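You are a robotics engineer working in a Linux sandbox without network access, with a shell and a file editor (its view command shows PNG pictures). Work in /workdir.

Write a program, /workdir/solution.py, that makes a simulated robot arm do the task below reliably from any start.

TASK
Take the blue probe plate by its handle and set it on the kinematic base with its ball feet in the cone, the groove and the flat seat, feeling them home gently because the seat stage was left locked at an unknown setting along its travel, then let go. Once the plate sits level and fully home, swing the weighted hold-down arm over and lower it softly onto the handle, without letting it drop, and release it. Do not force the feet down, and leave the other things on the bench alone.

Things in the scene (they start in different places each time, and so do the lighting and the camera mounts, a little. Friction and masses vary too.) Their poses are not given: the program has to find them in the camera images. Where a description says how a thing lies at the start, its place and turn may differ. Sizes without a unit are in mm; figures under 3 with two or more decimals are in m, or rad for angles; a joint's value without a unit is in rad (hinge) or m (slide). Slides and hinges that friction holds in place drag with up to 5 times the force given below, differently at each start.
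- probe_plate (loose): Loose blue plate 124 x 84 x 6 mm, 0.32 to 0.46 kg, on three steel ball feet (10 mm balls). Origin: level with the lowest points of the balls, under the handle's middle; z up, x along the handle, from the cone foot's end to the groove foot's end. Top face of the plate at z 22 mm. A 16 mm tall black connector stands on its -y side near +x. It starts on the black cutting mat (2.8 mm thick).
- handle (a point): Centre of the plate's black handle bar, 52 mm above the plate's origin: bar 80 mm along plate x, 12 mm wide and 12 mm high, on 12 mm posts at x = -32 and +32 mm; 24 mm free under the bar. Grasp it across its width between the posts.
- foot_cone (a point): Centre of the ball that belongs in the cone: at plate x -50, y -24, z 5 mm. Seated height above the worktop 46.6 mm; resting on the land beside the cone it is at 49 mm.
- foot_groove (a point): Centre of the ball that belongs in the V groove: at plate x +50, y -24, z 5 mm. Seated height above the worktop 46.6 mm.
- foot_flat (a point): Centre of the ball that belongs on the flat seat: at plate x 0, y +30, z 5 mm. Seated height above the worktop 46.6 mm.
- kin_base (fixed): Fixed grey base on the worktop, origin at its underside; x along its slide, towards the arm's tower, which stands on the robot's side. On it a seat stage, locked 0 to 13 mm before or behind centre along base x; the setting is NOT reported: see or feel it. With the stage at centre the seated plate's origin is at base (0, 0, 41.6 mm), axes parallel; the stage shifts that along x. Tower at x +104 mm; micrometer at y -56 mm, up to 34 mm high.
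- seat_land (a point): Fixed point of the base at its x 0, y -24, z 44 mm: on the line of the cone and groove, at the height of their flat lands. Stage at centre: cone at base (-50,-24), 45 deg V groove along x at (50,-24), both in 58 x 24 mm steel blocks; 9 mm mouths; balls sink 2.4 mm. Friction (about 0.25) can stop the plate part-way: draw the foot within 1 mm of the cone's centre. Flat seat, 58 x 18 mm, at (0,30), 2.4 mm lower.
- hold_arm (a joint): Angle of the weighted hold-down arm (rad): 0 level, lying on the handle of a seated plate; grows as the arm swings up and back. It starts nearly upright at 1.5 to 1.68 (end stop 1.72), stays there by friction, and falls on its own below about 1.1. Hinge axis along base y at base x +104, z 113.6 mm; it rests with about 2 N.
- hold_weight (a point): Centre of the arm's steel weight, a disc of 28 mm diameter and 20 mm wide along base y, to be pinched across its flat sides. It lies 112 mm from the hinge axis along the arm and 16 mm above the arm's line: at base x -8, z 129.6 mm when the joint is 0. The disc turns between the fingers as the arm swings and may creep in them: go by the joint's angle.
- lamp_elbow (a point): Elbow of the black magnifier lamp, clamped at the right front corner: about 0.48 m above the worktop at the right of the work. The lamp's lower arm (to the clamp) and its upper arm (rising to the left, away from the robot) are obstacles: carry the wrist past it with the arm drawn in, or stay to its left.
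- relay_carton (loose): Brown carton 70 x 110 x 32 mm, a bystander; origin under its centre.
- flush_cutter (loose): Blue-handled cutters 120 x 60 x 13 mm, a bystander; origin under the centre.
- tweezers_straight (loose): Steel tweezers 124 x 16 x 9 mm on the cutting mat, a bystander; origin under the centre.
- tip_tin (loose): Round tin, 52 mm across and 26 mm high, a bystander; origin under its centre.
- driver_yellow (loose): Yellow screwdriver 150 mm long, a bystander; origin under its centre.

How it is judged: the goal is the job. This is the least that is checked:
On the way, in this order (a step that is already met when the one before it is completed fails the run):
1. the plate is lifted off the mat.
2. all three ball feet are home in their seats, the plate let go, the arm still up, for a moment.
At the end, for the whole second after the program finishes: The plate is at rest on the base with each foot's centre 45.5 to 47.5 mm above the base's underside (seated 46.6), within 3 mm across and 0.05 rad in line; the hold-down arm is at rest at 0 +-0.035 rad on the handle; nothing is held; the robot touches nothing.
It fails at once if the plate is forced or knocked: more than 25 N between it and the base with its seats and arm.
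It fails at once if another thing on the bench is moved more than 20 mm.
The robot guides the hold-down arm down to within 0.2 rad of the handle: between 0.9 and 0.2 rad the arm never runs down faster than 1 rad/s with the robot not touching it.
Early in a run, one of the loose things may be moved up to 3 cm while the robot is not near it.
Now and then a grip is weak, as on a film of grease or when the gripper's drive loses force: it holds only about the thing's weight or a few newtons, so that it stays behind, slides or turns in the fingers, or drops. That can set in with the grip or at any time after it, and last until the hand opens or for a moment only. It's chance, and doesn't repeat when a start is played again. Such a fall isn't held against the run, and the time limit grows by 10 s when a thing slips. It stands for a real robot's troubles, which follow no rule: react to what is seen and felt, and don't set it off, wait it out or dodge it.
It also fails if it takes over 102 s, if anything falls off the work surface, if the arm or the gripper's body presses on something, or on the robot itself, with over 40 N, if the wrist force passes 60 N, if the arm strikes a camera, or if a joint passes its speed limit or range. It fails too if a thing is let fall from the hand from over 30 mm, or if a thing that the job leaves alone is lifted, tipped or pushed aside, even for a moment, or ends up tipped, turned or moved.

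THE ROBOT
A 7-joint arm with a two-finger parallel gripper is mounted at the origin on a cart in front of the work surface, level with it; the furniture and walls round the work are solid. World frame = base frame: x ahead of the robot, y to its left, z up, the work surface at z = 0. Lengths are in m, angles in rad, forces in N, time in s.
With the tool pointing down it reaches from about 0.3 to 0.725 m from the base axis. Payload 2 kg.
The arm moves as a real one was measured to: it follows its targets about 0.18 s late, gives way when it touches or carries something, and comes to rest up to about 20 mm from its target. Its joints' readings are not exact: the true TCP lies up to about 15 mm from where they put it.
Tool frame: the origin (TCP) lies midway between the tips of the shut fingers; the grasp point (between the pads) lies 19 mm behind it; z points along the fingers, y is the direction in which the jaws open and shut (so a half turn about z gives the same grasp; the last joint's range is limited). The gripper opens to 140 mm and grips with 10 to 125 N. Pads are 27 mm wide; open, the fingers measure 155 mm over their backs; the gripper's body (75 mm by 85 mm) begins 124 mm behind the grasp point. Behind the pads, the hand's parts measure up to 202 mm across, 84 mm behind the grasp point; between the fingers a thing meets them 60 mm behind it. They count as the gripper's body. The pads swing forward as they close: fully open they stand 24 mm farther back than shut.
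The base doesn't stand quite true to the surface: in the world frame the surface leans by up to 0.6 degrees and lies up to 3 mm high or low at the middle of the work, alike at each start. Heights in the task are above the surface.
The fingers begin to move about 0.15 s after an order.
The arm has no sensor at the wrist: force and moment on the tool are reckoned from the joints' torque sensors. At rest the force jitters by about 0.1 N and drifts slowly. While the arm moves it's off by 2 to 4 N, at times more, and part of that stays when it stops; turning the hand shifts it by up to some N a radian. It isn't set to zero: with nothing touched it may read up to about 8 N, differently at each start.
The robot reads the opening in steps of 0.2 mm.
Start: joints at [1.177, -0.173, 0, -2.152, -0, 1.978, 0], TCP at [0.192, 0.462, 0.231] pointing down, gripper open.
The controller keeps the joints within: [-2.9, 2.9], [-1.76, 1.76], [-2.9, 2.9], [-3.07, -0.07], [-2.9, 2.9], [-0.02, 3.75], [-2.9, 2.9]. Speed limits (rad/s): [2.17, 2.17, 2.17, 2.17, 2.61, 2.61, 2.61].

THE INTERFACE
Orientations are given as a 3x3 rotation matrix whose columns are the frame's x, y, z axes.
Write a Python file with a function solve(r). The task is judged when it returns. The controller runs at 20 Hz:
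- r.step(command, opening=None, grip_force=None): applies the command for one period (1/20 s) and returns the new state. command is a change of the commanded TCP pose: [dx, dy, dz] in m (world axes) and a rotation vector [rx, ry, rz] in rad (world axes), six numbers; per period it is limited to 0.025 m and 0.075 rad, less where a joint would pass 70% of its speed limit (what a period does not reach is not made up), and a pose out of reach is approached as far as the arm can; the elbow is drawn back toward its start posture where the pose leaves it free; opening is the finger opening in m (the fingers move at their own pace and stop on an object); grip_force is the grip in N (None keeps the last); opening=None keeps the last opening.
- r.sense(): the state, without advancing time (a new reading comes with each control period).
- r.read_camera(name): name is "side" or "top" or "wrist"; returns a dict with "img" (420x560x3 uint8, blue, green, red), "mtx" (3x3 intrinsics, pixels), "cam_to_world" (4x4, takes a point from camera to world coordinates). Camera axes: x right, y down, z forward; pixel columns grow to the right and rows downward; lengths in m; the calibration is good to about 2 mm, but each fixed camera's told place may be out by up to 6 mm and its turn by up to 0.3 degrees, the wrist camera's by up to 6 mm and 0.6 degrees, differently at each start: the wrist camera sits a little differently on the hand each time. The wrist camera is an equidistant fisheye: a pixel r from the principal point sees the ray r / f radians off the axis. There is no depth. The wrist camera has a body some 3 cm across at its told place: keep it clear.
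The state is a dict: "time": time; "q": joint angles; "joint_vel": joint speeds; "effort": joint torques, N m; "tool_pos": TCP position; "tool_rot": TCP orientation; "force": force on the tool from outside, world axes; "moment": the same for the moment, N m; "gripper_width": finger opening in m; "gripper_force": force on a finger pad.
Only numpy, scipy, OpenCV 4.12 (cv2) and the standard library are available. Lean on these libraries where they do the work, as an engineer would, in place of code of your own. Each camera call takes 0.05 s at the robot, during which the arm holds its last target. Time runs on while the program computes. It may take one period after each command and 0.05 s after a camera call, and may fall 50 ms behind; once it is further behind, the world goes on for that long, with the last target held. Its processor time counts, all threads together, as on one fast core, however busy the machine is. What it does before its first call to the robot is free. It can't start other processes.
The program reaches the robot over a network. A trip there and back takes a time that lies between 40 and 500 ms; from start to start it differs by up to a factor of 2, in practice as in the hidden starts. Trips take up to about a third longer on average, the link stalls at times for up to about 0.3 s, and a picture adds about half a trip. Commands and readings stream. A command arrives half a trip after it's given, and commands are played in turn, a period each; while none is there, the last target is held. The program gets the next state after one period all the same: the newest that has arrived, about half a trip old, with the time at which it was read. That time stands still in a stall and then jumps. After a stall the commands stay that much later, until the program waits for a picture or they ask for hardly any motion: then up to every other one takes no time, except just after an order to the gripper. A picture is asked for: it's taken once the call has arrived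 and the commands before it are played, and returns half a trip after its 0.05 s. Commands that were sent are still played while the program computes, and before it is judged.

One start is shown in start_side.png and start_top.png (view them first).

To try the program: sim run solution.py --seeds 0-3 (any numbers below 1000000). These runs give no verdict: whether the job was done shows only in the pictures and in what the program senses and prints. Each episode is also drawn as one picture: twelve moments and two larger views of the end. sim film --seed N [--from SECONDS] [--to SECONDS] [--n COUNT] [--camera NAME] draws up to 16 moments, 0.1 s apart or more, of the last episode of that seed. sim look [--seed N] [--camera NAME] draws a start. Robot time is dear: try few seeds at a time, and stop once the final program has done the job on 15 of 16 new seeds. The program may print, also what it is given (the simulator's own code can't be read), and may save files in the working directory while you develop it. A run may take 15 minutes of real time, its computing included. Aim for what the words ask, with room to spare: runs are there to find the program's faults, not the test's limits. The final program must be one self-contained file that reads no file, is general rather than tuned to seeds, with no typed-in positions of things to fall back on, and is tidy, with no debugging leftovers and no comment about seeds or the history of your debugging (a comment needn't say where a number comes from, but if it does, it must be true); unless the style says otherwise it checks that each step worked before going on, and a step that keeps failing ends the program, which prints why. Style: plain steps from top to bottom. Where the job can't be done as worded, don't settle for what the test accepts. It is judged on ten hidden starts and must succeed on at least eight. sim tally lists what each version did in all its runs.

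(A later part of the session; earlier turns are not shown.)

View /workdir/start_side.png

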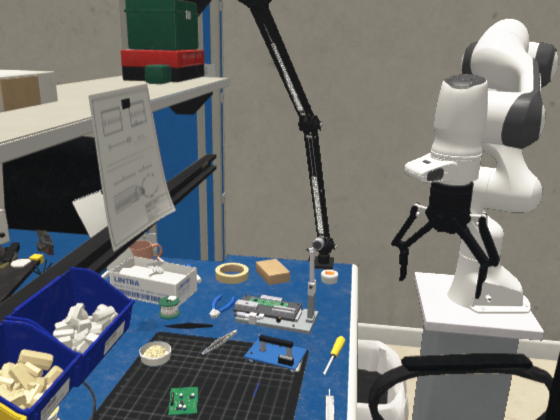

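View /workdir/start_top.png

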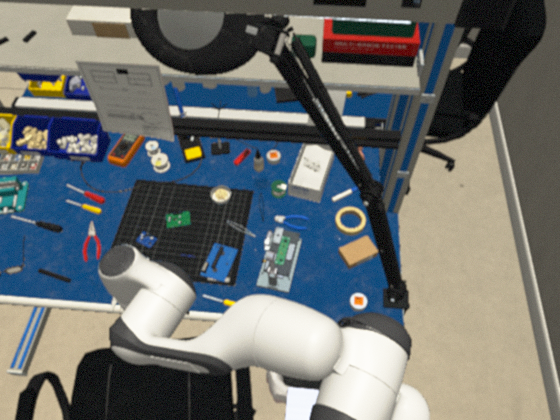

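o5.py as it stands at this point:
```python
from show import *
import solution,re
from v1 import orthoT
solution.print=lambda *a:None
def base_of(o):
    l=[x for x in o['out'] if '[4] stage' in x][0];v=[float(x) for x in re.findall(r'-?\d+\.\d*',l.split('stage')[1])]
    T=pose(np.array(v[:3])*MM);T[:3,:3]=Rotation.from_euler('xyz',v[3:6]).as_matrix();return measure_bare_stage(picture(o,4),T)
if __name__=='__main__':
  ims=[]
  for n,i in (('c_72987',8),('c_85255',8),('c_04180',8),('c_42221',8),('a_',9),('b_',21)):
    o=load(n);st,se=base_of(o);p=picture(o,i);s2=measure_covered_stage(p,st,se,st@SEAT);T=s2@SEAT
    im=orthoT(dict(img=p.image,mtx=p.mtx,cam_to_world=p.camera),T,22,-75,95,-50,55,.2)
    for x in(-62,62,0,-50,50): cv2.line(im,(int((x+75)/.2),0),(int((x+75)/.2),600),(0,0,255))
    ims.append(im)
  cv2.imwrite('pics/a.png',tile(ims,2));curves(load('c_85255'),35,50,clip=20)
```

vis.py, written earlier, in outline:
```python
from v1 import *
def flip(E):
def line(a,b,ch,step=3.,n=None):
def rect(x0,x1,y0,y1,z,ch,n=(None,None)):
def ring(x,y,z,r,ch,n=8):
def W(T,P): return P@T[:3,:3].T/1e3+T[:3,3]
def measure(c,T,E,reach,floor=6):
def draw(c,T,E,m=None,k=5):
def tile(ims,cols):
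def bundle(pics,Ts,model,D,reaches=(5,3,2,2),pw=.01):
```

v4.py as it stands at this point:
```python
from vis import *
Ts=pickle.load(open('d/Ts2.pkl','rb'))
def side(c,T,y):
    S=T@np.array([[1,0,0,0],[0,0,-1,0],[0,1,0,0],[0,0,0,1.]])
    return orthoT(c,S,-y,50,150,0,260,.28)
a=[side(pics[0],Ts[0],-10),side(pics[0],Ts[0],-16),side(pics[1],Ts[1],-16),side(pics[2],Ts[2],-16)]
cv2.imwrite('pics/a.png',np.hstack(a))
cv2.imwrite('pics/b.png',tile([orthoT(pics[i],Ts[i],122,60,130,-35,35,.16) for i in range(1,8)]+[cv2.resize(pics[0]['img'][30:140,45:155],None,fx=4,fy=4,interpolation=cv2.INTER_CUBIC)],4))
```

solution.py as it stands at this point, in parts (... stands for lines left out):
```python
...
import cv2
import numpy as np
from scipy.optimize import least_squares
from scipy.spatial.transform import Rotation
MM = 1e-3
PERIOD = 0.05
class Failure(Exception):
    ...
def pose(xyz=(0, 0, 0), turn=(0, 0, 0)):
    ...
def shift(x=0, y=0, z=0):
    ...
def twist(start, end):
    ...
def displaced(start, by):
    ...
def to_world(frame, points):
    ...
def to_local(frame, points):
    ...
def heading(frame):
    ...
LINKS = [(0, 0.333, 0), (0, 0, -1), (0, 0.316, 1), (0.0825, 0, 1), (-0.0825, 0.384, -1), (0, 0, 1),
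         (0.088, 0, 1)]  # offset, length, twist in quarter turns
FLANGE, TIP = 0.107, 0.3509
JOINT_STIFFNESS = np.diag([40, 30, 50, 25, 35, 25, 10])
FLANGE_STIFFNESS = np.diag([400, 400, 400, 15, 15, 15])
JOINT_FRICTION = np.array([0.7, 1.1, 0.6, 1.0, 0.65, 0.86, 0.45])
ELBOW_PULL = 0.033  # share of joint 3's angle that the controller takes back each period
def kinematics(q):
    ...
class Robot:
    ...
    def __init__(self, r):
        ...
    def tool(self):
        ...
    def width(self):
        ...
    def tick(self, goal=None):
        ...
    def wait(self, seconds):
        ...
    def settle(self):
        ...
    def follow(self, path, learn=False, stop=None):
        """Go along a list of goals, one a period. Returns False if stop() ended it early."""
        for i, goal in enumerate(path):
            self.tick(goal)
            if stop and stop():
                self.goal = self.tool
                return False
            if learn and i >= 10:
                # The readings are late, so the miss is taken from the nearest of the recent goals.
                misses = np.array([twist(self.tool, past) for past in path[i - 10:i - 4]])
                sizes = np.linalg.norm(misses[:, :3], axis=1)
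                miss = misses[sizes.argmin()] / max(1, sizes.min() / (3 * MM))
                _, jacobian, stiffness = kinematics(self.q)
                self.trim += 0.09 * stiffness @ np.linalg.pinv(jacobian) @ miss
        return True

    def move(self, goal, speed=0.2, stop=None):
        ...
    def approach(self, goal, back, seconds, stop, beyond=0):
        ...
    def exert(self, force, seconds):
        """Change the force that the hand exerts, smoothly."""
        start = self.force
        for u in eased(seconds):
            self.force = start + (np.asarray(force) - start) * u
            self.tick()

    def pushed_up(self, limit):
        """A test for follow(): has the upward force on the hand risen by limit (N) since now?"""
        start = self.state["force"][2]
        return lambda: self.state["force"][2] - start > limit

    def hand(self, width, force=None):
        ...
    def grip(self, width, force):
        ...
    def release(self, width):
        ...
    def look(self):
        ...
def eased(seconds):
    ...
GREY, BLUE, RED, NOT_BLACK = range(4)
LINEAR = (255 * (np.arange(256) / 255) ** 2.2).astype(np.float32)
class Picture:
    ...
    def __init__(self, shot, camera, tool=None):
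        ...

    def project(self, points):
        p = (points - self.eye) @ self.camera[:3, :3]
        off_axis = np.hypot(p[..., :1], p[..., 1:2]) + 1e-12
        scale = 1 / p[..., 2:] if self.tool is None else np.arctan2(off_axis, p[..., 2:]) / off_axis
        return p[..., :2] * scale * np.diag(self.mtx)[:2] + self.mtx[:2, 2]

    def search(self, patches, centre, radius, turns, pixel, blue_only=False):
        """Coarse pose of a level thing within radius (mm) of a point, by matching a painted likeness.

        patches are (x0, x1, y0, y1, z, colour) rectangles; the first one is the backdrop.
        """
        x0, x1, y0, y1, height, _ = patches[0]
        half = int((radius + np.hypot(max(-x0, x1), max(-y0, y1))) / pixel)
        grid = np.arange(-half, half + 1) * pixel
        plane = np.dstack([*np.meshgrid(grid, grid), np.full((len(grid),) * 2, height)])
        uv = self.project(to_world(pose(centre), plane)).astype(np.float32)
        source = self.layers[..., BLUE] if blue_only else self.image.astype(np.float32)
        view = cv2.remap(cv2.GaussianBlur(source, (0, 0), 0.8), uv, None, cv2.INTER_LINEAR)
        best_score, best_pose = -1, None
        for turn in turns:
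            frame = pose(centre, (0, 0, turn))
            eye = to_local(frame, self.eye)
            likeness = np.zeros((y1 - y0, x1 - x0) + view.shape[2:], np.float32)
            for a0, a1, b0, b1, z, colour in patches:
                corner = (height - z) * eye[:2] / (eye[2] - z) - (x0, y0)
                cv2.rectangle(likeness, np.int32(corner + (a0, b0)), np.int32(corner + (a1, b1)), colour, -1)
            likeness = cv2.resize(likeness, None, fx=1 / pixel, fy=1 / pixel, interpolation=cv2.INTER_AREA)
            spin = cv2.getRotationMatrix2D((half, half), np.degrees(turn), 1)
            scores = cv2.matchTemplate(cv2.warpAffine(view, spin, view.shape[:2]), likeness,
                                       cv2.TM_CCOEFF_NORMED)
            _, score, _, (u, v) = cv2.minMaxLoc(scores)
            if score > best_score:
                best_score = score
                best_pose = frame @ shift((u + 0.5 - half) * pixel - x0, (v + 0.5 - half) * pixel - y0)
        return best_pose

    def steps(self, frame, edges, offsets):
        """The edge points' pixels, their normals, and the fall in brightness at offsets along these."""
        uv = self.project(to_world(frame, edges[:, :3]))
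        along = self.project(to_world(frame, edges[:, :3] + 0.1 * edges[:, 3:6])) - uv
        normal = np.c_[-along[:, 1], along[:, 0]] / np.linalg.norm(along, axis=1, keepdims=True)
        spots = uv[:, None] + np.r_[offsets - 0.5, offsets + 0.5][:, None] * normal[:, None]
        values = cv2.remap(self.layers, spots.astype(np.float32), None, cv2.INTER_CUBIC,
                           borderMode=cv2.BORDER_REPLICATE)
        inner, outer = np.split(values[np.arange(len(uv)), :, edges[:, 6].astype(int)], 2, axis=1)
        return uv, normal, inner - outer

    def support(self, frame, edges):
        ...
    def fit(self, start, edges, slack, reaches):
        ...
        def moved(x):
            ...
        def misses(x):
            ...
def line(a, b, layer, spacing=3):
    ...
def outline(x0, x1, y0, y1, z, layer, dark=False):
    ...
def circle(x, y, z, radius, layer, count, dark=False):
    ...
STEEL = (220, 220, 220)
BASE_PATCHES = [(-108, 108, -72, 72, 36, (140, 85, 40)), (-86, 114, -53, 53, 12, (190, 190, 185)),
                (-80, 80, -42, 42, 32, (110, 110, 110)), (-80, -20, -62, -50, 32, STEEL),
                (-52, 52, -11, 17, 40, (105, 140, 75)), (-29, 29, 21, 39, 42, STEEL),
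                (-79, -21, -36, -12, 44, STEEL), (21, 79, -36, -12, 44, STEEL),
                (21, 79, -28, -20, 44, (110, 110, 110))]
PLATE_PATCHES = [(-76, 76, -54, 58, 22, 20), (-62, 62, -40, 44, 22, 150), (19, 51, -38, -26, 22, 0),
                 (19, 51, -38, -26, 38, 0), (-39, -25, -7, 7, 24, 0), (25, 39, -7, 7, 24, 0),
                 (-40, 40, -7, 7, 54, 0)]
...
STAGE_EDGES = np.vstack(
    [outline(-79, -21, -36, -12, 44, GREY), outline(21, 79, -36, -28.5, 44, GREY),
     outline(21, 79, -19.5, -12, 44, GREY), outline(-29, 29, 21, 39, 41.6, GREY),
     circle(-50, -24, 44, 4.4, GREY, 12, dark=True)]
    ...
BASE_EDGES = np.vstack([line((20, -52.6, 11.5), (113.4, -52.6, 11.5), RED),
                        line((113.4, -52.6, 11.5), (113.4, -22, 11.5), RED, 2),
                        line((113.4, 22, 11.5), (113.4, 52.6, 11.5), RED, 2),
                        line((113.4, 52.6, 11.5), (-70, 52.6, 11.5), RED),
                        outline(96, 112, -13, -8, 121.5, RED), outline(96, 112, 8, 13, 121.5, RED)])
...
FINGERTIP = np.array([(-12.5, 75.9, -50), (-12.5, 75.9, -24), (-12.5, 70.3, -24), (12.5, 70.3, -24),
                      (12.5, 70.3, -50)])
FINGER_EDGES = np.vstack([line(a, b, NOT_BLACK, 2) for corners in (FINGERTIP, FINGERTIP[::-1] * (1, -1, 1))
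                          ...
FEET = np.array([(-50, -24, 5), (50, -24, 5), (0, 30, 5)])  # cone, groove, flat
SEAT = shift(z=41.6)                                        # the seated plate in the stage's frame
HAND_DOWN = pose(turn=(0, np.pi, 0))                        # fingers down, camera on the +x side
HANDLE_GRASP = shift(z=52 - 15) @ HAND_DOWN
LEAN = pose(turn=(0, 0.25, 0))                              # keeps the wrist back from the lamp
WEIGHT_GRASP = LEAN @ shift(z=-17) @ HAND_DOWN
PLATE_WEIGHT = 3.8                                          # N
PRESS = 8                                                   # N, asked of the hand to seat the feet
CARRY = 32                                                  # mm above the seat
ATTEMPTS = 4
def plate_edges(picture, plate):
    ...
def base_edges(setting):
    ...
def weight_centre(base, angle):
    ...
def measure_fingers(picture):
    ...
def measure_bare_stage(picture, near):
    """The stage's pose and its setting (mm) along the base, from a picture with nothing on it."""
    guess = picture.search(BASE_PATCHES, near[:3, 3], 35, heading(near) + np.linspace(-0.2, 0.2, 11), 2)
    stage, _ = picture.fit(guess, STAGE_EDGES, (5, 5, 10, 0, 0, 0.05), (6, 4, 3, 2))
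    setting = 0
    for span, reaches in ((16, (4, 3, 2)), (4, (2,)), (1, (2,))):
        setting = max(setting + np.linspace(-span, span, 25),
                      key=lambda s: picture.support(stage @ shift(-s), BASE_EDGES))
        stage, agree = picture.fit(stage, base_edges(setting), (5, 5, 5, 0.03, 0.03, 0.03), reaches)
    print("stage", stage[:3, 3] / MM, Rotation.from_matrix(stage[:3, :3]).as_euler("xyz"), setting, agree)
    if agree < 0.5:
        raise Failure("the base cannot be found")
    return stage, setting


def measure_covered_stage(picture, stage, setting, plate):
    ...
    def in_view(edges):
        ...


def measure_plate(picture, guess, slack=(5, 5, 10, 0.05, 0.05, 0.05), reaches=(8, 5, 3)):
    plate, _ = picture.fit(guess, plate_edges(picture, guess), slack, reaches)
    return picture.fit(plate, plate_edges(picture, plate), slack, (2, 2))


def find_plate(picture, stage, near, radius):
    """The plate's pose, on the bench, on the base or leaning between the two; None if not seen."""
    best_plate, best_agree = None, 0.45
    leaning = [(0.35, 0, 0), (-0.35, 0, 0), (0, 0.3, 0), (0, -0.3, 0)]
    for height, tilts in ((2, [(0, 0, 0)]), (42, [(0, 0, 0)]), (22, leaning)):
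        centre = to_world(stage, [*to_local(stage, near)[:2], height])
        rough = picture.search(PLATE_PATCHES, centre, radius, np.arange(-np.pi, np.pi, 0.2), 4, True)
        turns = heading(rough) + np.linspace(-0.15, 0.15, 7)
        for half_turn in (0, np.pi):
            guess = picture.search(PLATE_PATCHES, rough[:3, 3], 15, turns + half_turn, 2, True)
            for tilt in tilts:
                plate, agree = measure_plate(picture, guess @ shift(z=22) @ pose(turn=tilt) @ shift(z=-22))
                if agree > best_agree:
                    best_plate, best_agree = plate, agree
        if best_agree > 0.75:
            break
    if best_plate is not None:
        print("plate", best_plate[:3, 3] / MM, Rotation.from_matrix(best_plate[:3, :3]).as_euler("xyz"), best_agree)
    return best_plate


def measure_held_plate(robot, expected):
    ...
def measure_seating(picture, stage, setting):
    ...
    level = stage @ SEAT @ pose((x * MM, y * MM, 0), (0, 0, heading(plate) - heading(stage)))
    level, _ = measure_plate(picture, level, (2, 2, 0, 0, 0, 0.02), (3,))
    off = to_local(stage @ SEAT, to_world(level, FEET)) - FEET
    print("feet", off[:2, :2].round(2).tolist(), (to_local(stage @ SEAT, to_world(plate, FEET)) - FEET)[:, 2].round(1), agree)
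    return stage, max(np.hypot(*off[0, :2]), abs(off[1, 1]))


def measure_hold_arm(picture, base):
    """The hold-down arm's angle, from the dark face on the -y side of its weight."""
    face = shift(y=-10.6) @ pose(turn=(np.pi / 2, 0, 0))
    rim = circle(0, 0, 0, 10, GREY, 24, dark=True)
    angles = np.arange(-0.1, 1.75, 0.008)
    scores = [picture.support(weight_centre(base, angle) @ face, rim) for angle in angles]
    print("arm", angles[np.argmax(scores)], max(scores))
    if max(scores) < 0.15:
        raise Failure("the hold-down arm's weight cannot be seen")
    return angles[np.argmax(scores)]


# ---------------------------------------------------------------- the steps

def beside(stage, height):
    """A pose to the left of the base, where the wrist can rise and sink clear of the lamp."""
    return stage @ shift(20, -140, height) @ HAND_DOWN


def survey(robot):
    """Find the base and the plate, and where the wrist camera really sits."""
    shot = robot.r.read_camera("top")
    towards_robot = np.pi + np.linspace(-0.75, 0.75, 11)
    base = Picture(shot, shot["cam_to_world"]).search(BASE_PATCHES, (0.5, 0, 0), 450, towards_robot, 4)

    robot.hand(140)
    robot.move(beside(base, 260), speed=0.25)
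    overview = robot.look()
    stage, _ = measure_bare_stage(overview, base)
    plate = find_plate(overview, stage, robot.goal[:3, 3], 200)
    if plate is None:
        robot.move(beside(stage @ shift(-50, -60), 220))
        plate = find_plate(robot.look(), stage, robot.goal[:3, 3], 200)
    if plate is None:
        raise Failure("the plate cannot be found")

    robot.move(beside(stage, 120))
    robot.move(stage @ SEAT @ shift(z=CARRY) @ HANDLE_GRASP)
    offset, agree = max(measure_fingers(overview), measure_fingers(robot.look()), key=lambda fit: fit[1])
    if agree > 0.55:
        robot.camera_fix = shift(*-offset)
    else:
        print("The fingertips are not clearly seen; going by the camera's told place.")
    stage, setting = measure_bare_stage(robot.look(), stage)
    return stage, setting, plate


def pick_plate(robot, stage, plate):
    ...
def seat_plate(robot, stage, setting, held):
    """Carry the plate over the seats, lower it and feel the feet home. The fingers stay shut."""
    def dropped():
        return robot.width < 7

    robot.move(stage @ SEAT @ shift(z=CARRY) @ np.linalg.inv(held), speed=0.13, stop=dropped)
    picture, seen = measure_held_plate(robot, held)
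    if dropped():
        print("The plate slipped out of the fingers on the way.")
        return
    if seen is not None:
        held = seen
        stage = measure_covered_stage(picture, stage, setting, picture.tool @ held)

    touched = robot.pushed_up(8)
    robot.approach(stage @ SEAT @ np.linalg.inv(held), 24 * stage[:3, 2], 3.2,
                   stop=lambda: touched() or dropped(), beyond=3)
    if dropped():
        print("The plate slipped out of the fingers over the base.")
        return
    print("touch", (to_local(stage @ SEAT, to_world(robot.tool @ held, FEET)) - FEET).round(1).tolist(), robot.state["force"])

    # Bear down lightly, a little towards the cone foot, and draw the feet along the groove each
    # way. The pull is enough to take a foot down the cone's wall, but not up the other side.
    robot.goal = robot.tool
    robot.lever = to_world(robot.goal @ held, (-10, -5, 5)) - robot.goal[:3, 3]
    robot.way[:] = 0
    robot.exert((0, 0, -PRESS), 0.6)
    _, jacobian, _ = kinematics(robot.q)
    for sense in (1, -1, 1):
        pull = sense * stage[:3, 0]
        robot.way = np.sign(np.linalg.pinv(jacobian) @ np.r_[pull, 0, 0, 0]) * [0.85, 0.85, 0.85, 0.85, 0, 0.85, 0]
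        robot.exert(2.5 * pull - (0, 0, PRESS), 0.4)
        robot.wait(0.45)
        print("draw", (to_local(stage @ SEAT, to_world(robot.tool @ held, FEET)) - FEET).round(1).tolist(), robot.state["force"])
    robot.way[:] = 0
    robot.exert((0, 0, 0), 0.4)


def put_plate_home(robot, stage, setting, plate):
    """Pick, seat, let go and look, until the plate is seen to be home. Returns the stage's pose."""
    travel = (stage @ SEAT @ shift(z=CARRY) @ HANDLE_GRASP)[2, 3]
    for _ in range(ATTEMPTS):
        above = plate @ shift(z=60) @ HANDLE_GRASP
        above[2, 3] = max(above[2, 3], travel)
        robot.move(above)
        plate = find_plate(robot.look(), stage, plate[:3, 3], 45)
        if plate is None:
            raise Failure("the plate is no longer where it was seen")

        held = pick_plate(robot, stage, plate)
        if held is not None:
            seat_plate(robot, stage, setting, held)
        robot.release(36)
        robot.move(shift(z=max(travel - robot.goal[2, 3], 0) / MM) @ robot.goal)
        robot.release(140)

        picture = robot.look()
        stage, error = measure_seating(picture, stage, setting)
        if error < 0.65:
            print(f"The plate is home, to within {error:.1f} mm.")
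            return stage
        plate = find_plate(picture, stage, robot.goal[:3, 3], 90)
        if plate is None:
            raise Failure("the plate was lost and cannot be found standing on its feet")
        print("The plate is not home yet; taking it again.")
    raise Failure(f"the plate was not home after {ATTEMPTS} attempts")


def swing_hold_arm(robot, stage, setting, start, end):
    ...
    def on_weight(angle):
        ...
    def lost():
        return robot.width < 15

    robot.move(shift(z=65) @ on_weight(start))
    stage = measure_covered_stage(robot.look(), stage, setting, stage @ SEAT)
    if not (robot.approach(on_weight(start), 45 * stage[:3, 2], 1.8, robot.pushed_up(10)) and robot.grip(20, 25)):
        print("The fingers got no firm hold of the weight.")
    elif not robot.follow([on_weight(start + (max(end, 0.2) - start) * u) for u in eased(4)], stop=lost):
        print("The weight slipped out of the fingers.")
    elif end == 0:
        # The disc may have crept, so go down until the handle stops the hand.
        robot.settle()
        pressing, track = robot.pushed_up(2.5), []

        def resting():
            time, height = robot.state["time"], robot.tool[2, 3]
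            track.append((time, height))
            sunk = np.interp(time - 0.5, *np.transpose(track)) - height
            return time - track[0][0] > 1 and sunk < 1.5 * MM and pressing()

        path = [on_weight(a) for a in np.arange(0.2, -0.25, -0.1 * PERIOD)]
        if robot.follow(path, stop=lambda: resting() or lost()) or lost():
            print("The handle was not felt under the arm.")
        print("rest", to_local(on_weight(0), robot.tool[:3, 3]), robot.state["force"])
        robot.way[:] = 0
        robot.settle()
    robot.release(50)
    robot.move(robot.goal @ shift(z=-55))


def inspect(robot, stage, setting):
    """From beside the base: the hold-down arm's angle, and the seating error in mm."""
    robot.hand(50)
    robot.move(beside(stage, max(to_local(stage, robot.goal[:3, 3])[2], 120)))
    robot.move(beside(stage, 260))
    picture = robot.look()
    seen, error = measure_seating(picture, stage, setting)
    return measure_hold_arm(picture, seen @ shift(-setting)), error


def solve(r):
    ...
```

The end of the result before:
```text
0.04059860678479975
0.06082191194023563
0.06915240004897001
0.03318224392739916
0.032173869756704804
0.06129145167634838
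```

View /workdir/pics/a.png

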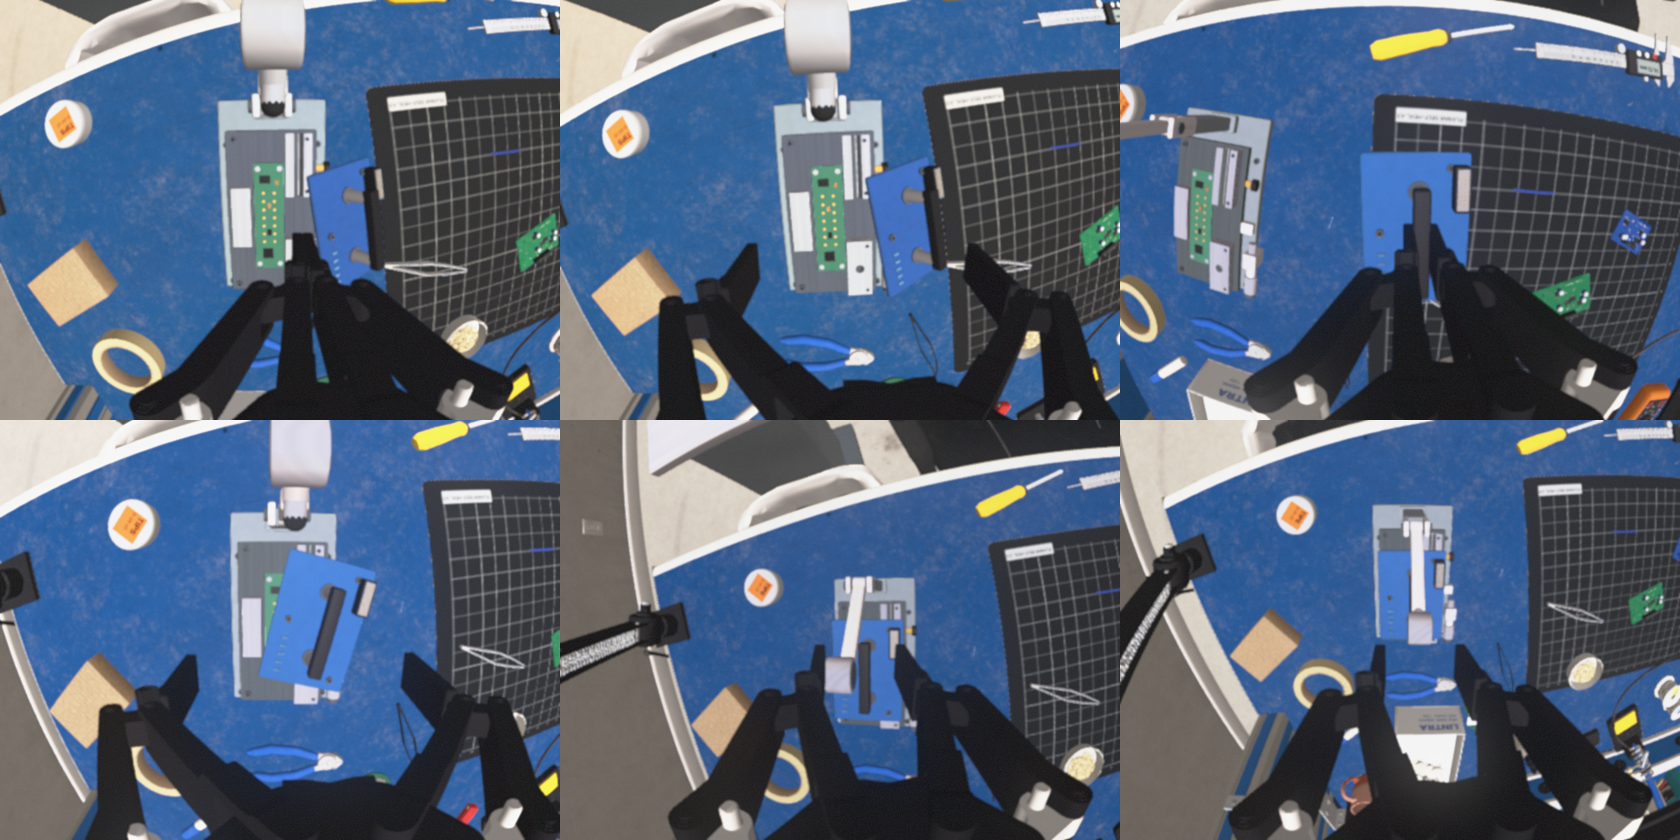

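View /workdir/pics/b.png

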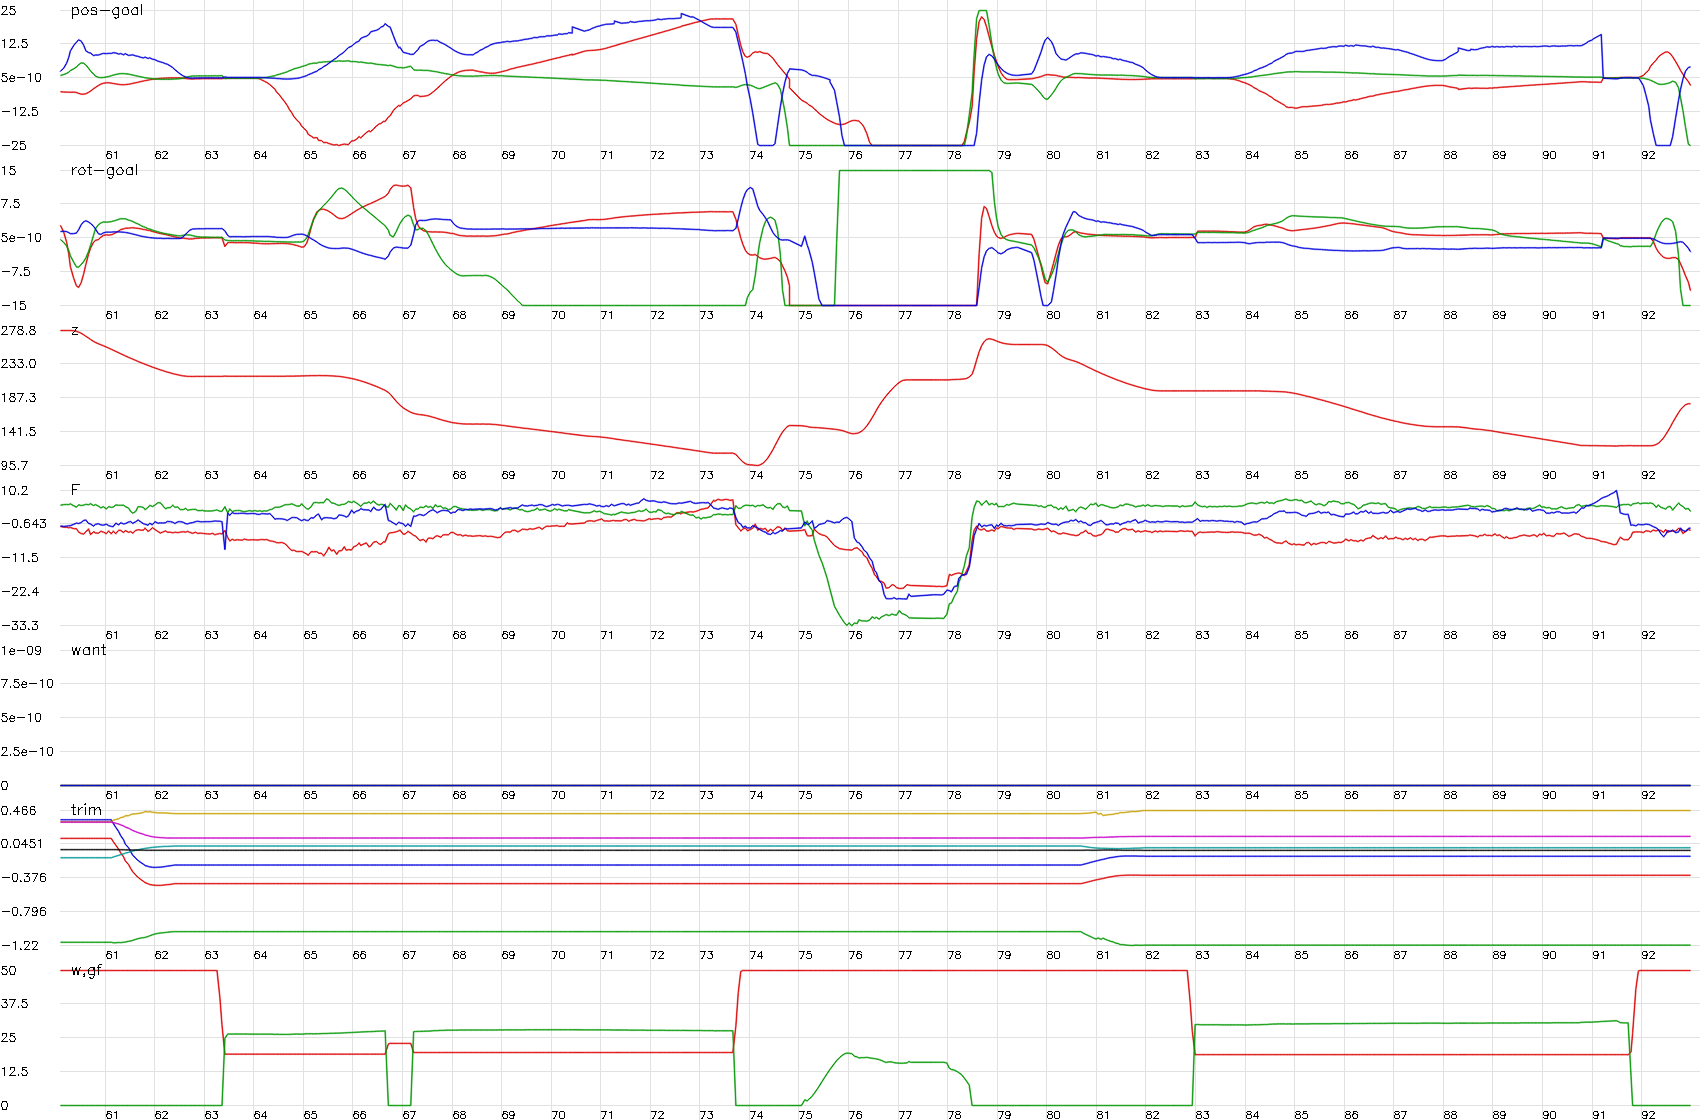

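```bash
cd /workdir; cat > o8.py <<'E'
from o5 import *
ims=[]
for n,I in (('c_85255',(9,11)),('c_42221',(13,15)),('d_04180',(16,20)),('c_72987',(9,11))):
    o=load(n);st,se=base_of(o)
    C=[lamp.clear(l['q']) for l in o['log']];k=np.argmin(C);print(n,min(C),o['log'][k]['time'],to_local(st,o['log'][k]['tool_pos']),o['log'][k]['q'])
    for i in I:
        p=picture(o,i);s2,e=measure_seating(p,st,se);B=s2@shift(-se);a=measure_hold_arm(p,B)
        uv=p.project(to_world(weight_centre(B,a)@shift(y=-10)@pose(turn=(np.pi/2,0,0)),circle(0,0,0,10,0,24)[:,:3]));c=np.int32(uv.mean(0))-25
        im=cv2.resize(p.image[c[1]:c[1]+50,c[0]:c[0]+50],None,fx=8,fy=8,interpolation=cv2.INTER_CUBIC)
        for u in uv: cv2.circle(im,np.int32((u-c+.5)*8),2,(0,0,255),-1)
        ims.append(im)
cv2.imwrite('pics/a.png',tile(ims,4))
E
python3 o8.py
```

View /workdir/pics/a.png

```text
c_85255 0.06129145167634838 32.1667 [  21.637 -138.652  263.001] [ 0.528  0.163  0.064 -1.663 -0.034  1.841  0.595]
c_42221 0.03318224392739916 33.0833 [  0.949  -0.899 142.1  ] [ 0.309  0.268 -0.013 -1.826 -0.     2.104  0.446]
d_04180 0.04059860678479975 78.625 [ 17.755 -40.596 246.263] [ 0.434  0.031 -0.005 -1.902 -0.139  2.037  0.734]
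c_72987 0.056836329944902717 35.5 [ 57.65  -82.671 271.176] [ 0.604  0.057  0.02  -1.805 -0.127  1.954  0.915]
```

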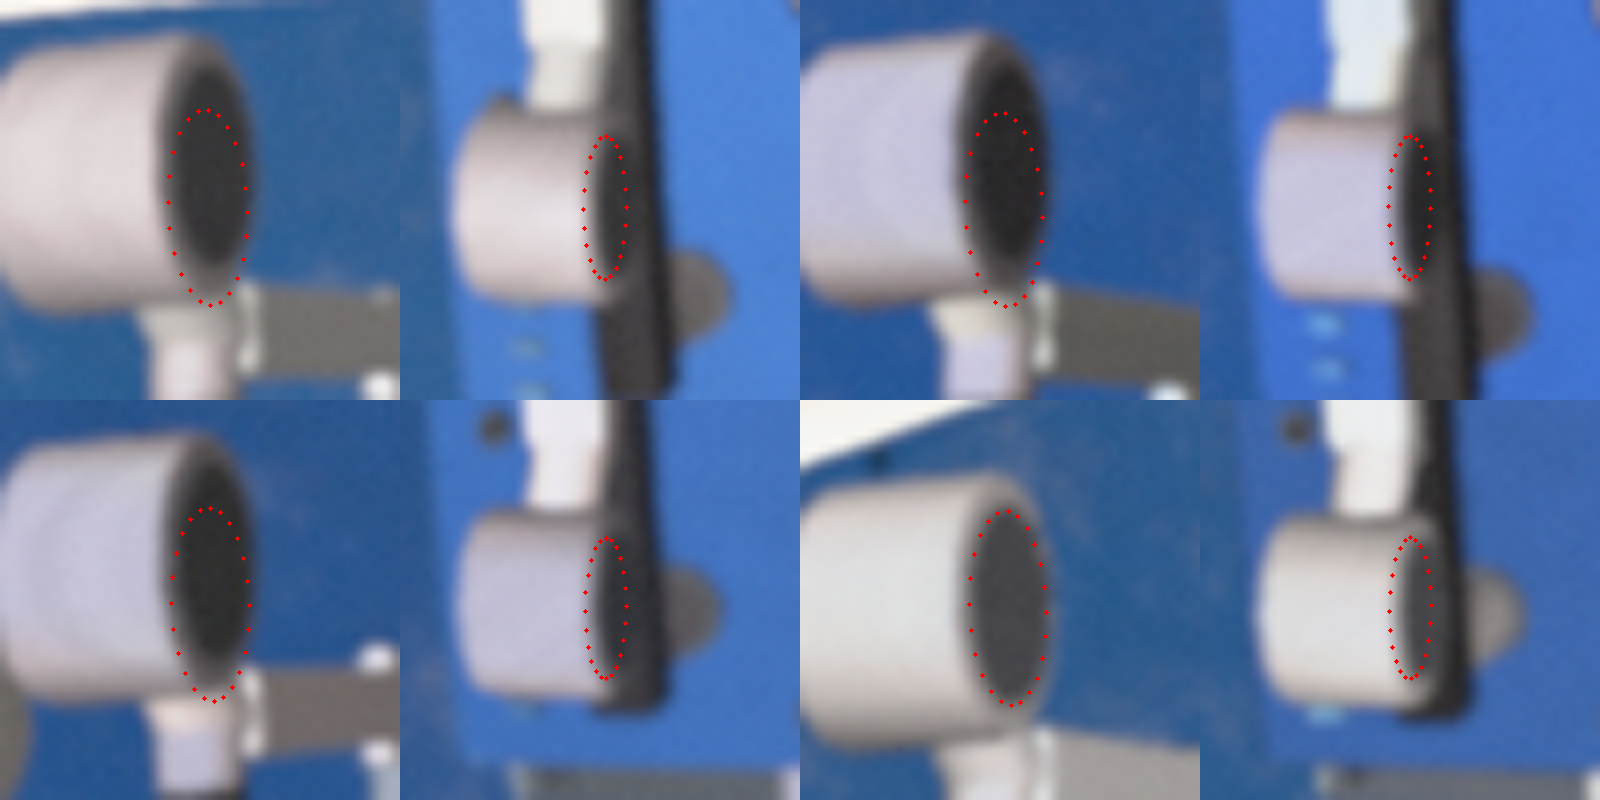

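```bash
cd /workdir; python3 - <<'E'
s=open('solution.py').read()
def rep(a,b):
    global s
    assert s.count(a)==1,a
    s=s.replace(a,b)
def block(a,b,new):
    global s
    i=s.index(a);j=s.index(b,i);s=s[:i]+new+s[j:]
rep('''    def search(self, patches, centre, radius, turns, pixel, blue_only=False):
        """Coarse pose of a level thing within radius (mm) of a point, by matching a painted likeness.

''','''    def search(self, patches, near, radius, turns, pixel, blue_only=False):
        """Coarse pose of a thing, by matching a painted likeness at a pixel size given in mm.

        It is sought in the xy plane of the pose near, within radius (mm) and at the given turns.
''')
rep("self.project(to_world(pose(centre), plane))","self.project(to_world(near, plane))")
rep("frame = pose(centre, (0, 0, turn))","frame = near @ pose(turn=(0, 0, turn))")
rep('''        values = cv2.remap(self.layers, spots.astype(np.float32), None, cv2.INTER_CUBIC,
                           borderMode=cv2.BORDER_REPLICATE)
        inner, outer = np.split(values[np.arange(len(uv)), :, edges[:, 6].astype(int)], 2, axis=1)
''','''        inner, outer = np.split(self.sample(spots)[np.arange(len(uv)), :, edges[:, 6].astype(int)], 2, axis=1)
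''')
rep('''    def search(self''','''    def sample(self, pixels):
        """The layers' values at a two-dimensional array of pixels."""
        return cv2.remap(self.layers, pixels.astype(np.float32), None, cv2.INTER_CUBIC,
                         borderMode=cv2.BORDER_REPLICATE)

    def search(self''')
rep("near[:3, 3], 35, heading(near) + np.linspace(-0.2, 0.2, 11), 2)","near, 35, np.linspace(-0.2, 0.2, 11), 2)")
rep("search(BASE_PATCHES, (0.5, 0, 0), 450,","search(BASE_PATCHES, shift(x=500), 450,")
block("def find_plate","    if best_plate is not None:",'''def find_plate(picture, stage, near, radius):
    """The plate's pose, on the bench, on the base or leaning on the base's side; None if not seen."""
    x, y, _ = to_local(stage, near)
    places = [(shift(x, y, 2), radius), (shift(x, y, 42), radius)]
    places += [(shift(0, -65 * side, 18) @ pose(turn=(side * roll, 0, 0)), 50)
               for side in (1, -1) for roll in (0.35, 0.7)]
    best_plate, best_agree = None, 0.4
    for place, reach in places:
        rough = picture.search(PLATE_PATCHES, stage @ place, reach, np.arange(-np.pi, np.pi, 0.2), 4, True)
        for half_turn in (0, np.pi):
            guess = picture.search(PLATE_PATCHES, rough, 15, half_turn + np.linspace(-0.15, 0.15, 7), 2, True)
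            plate, agree = measure_plate(picture, guess)
            if agree > best_agree:
                best_plate, best_agree = plate, agree
        if best_agree > 0.75:
            break
''')
block('    face = shift(y=-10.6)','    print("arm"','''    face = shift(y=-10) @ pose(turn=(np.pi / 2, 0, 0))
    rings = np.array([circle(0, 0, 0, radius, GREY, 24)[:, :3] for radius in (7.5, 12)])

    def contrast(angle):
        pixels = picture.project(to_world(weight_centre(base, angle) @ face, rings))
        dark, rim = np.log(np.maximum(picture.sample(pixels)[..., GREY], 1))
        return np.minimum(rim - dark, 1).mean() - dark.std()

    angles = np.arange(-0.05, 1.75, 0.008)
    scores = [contrast(angle) for angle in angles]
''')
rep("    if max(scores) < 0.15:","    if max(scores) < 0.1:")
rep("above = plate @ shift(z=60) @","above = plate @ shift(z=35) @")
rep('''        """Go along a list of goals, one a period. Returns False if stop() ended it early."""
        for i, goal in enumerate(path):
            self.tick(goal)
''','''        """Go along a list of goals, one a period. Returns False if stop() ended it early."""
        force = np.array(self.state["force"])
        for i, goal in enumerate(path):
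            self.tick(goal)
            if np.linalg.norm(self.state["force"] - force) > 22:
                self.tick(self.tool)
                raise Failure("the hand ran into something")
''')
block("        path = [on_weight(a) for a in np.arange(0.2","def inspect",'''        path = [on_weight(angle) for angle in np.arange(0.2, -0.4, -0.1 * PERIOD)]
        robot.follow(path, stop=lambda: resting() or lost() or robot.tool[2, 3] < on_weight(-0.25)[2, 3])
        print("rest", to_local(on_weight(0), robot.tool[:3, 3]), robot.state["force"], resting())
    robot.relax()
    robot.release(50)
    clear = max(robot.goal[2, 3], on_weight(0)[2, 3]) + 65 * MM
    robot.move(shift(z=(clear - robot.goal[2, 3]) / MM) @ robot.goal)


''')
rep('''    def pushed_up(self''','''    def relax(self):
        """Stay where the hand is, without straining against what it touches."""
        self.goal = self.tool
        self.way[:] = 0
        self.wait(0.3)

    def pushed_up(self''')
rep('''    robot.goal = robot.tool
    robot.lever = to_world(robot.goal @ held, (-10, -5, 5)) - robot.goal[:3, 3]
    robot.way[:] = 0
''','''    robot.relax()
    robot.lever = to_world(robot.goal @ held, (-10, -5, 5)) - robot.goal[:3, 3]
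''')
open('solution.py','w').write(s)
E
sed -i "s/^solution.print=lambda.*//" o5.py; python3 o8.py | grep arm
cat > o9.py <<'E'
from o5 import *
from vis import tile
import time
ims=[]
for n,I in (('d_72987',(7,8)),('d_04180',(7,11))):
    o=load(n);st,se=base_of(o)
    for i in I:
        p=picture(o,i);t=time.process_time();T=find_plate(p,st,p.tool[:3,3],90);print(time.process_time()-t)
        im=cv2.resize(p.image[120:330,200:450],None,fx=3,fy=3,interpolation=cv2.INTER_CUBIC)
        if T is not None:
            print(to_local(st,T[:3,3]))
            for u in p.project(to_world(T,plate_edges(p,T)[:,:3])): cv2.circle(im,np.int32((u-(200,120)+.5)*3),1,(0,0,255),-1)
        ims.append(im)
cv2.imwrite('pics/b.png',tile(ims,2))
E
python3 o9.py
```

View /workdir/pics/a.png

View /workdir/pics/b.png

```text
arm 1.574 0.8503454
arm -0.034 0.4866231
arm 1.582 0.8165918
arm -0.042 0.5438451
arm 1.582 0.848076
arm -0.034 0.40431455
arm 1.63 0.8201236
arm 1.742 0.20682526
stage [559.609 234.544   2.959] [-0.008  0.017  2.896] 2.2499999999999973 0.9553191489361702
plate [589.732 286.218  25.487] [0.773 0.072 3.056] 0.4396551724137931
1.8147952490000003
[-17.007 -57.626  21.796]
plate [588.777 300.992  15.201] [ 0.454 -0.026  3.074] 0.4698275862068966
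1.9541458790000004
[-12.308 -71.643  11.479]
stage [578.223 171.978   4.01 ] [0.004 0.021 2.901] 2.2499999999999973 0.9382978723404255
plate [568.997 395.843   5.969] [-0.003  0.019  3.127] 0.8793103448275862
0.281551243
[  62.337 -215.179    4.11 ]
plate [580.142 204.839  33.612] [0.047 0.053 2.662] 0.8879310344827587
0.27267483899999956
[  5.368 -32.25   29.849]
```

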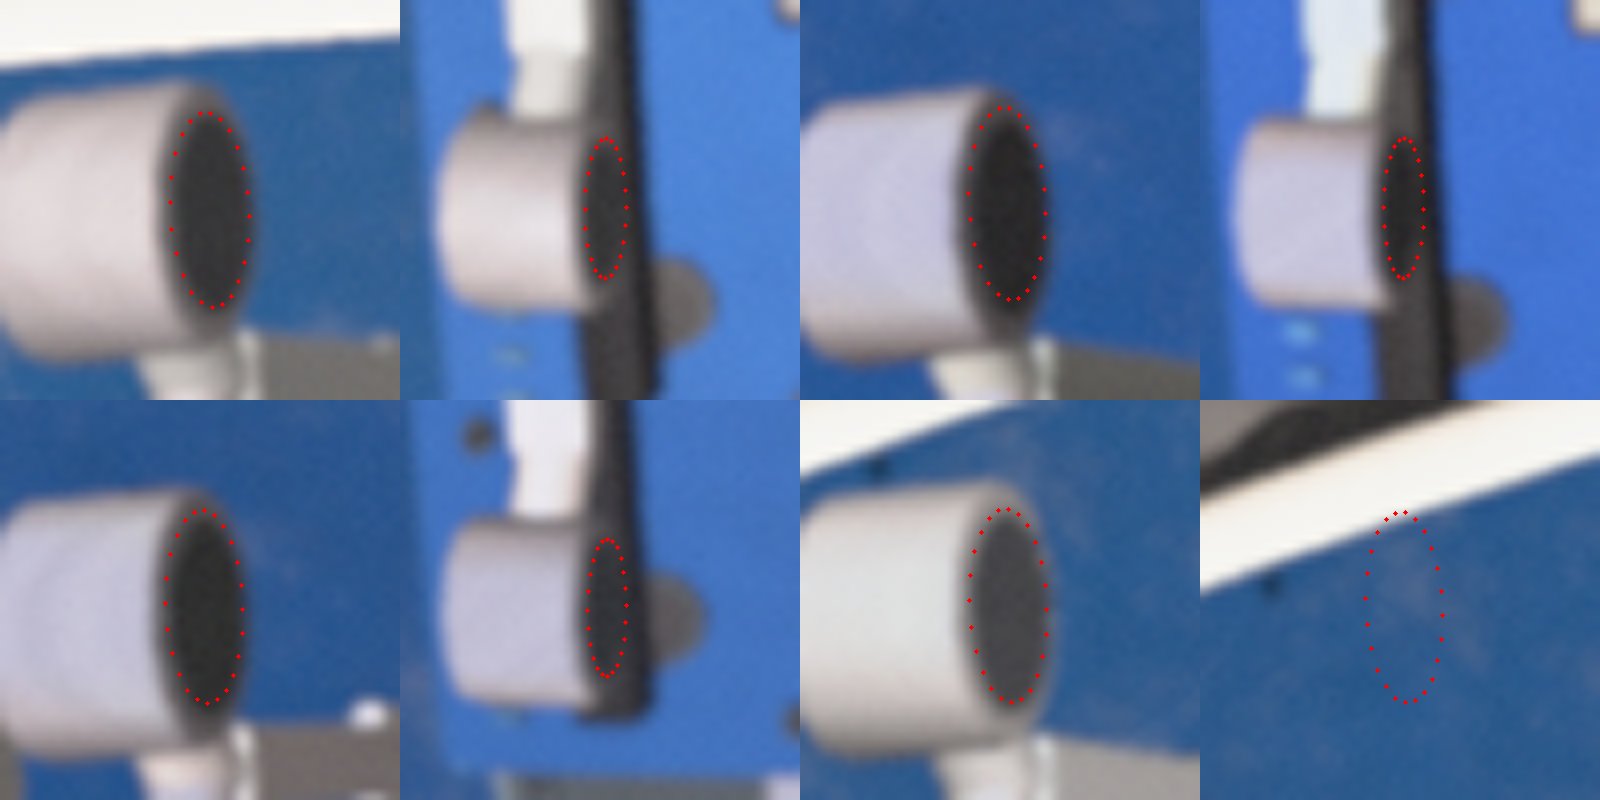

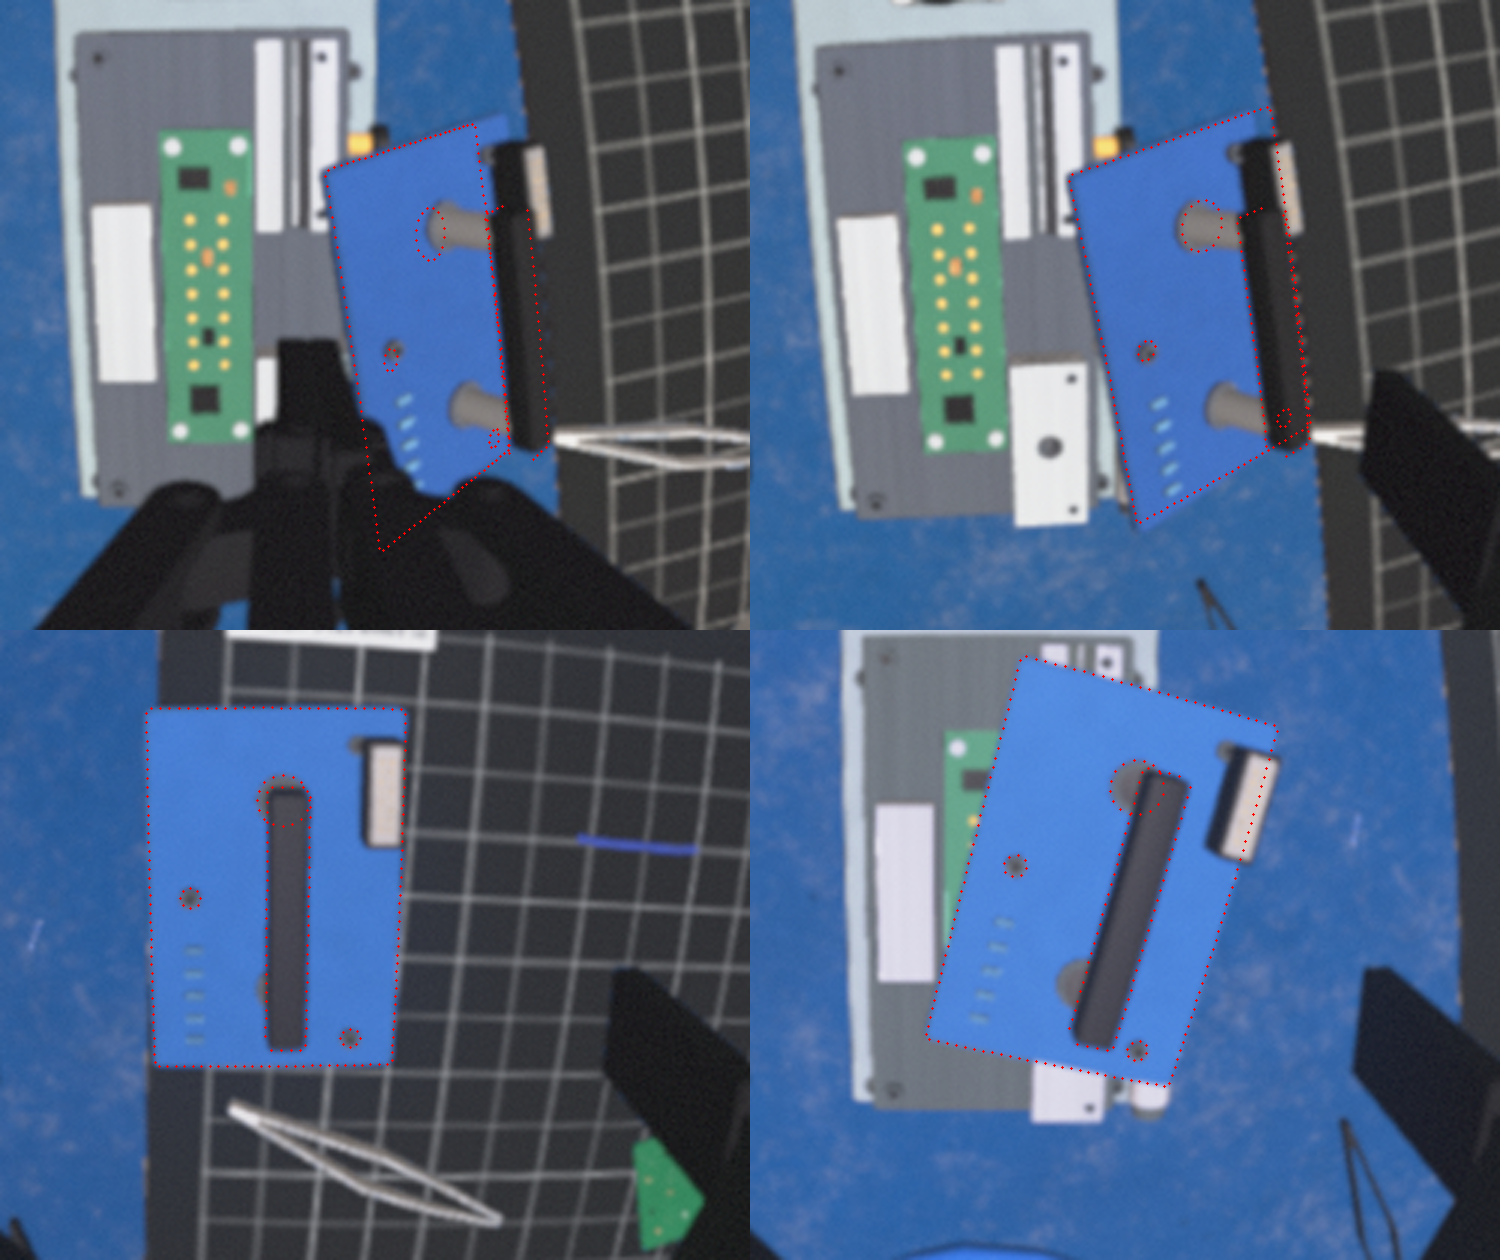

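```bash
cd /workdir; python3 - <<'E'
s=open('solution.py').read()
def rep(a,b):
    global s
    assert s.count(a)==1,a
    s=s.replace(a,b)
def block(a,b,new):
    global s
    i=s.index(a);j=s.index(b,i);s=s[:i]+new+s[j:]
block('def measure_hold_arm','    return angles[np.argmax','''def measure_hold_arm(picture, base):
    """The hold-down arm's angle, from its weight: a bright drum with a dark, rimmed face on its -y side."""
    turns = np.arange(24) * np.pi / 12
    face, rim = (np.c_[radius * np.cos(turns), np.full(24, -10), radius * np.sin(turns)] for radius in (7.5, 12))
    drum = np.array([(x, y, 12.5) for x in np.linspace(-6, 6, 6) for y in np.linspace(-6, 6, 4)])

    def likeness(angle):
        pixels = picture.project(to_world(weight_centre(base, angle), [face, rim, drum]))
        on_face, on_rim, on_drum = np.log(np.maximum(picture.sample(pixels)[..., RED], 1))
        return (np.minimum(on_rim - on_face, 1).mean() - on_face.std()
                + np.minimum(on_drum - on_face.mean(), 2).mean() - on_drum.std())

    angles = np.arange(-0.05, 1.75, 0.008)
    scores = [likeness(angle) for angle in angles]
    print("arm", angles[np.argmax(scores)], max(scores), max(v for v, a in zip(scores, angles) if abs(a - angles[np.argmax(scores)]) > 0.15))
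    if max(scores) < 1:
        raise Failure("the hold-down arm's weight cannot be seen")
''')
rep('''        plate = find_plate(picture, stage, robot.goal[:3, 3], 90)
        if plate is None:
''','''        plate = find_plate(picture, stage, robot.goal[:3, 3], 90)
        if plate is None:
            robot.move(beside(stage, 140))
            plate = find_plate(robot.look(), stage, robot.goal[:3, 3], 150)
        if plate is None:
''')
open('solution.py','w').write(s)
E
cat > o10.py <<'E'
from o5 import *
import solution
for f in sys.argv[1:]:
    o=load(f);solution.print=lambda *a:None;st,se=base_of(o)
    for l in o['out']:
        m=re.match(r'\S+ \[(\d+)\] arm ',l)
        if m:
            solution.print=lambda *a:None;p=picture(o,int(m[1]));s2,e=measure_seating(p,st,se);solution.print=lambda *a:print(f,np.round(a[1:],3));measure_hold_arm(p,s2@shift(-se))
E
python3 o10.py c_72987 c_85255 c_42221 d_85255 d_04180
```

```text
c_72987 [1.63  2.629 0.55 ]
c_72987 [-0.018  2.185  0.026]
c_85255 [1.574 2.6   0.309]
c_85255 [-0.034  2.448  0.11 ]
c_42221 [1.574 2.611 0.042]
c_42221 [-0.042  2.52   0.045]
d_85255 [1.574 2.602 0.312]
d_85255 [1.238 2.762 0.267]
d_85255 [-0.042  2.43   0.158]
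d_04180 [1.574 2.628 0.222]
d_04180 [0.774 2.486 0.177]
d_04180 [-0.034  2.415 -0.084]
```

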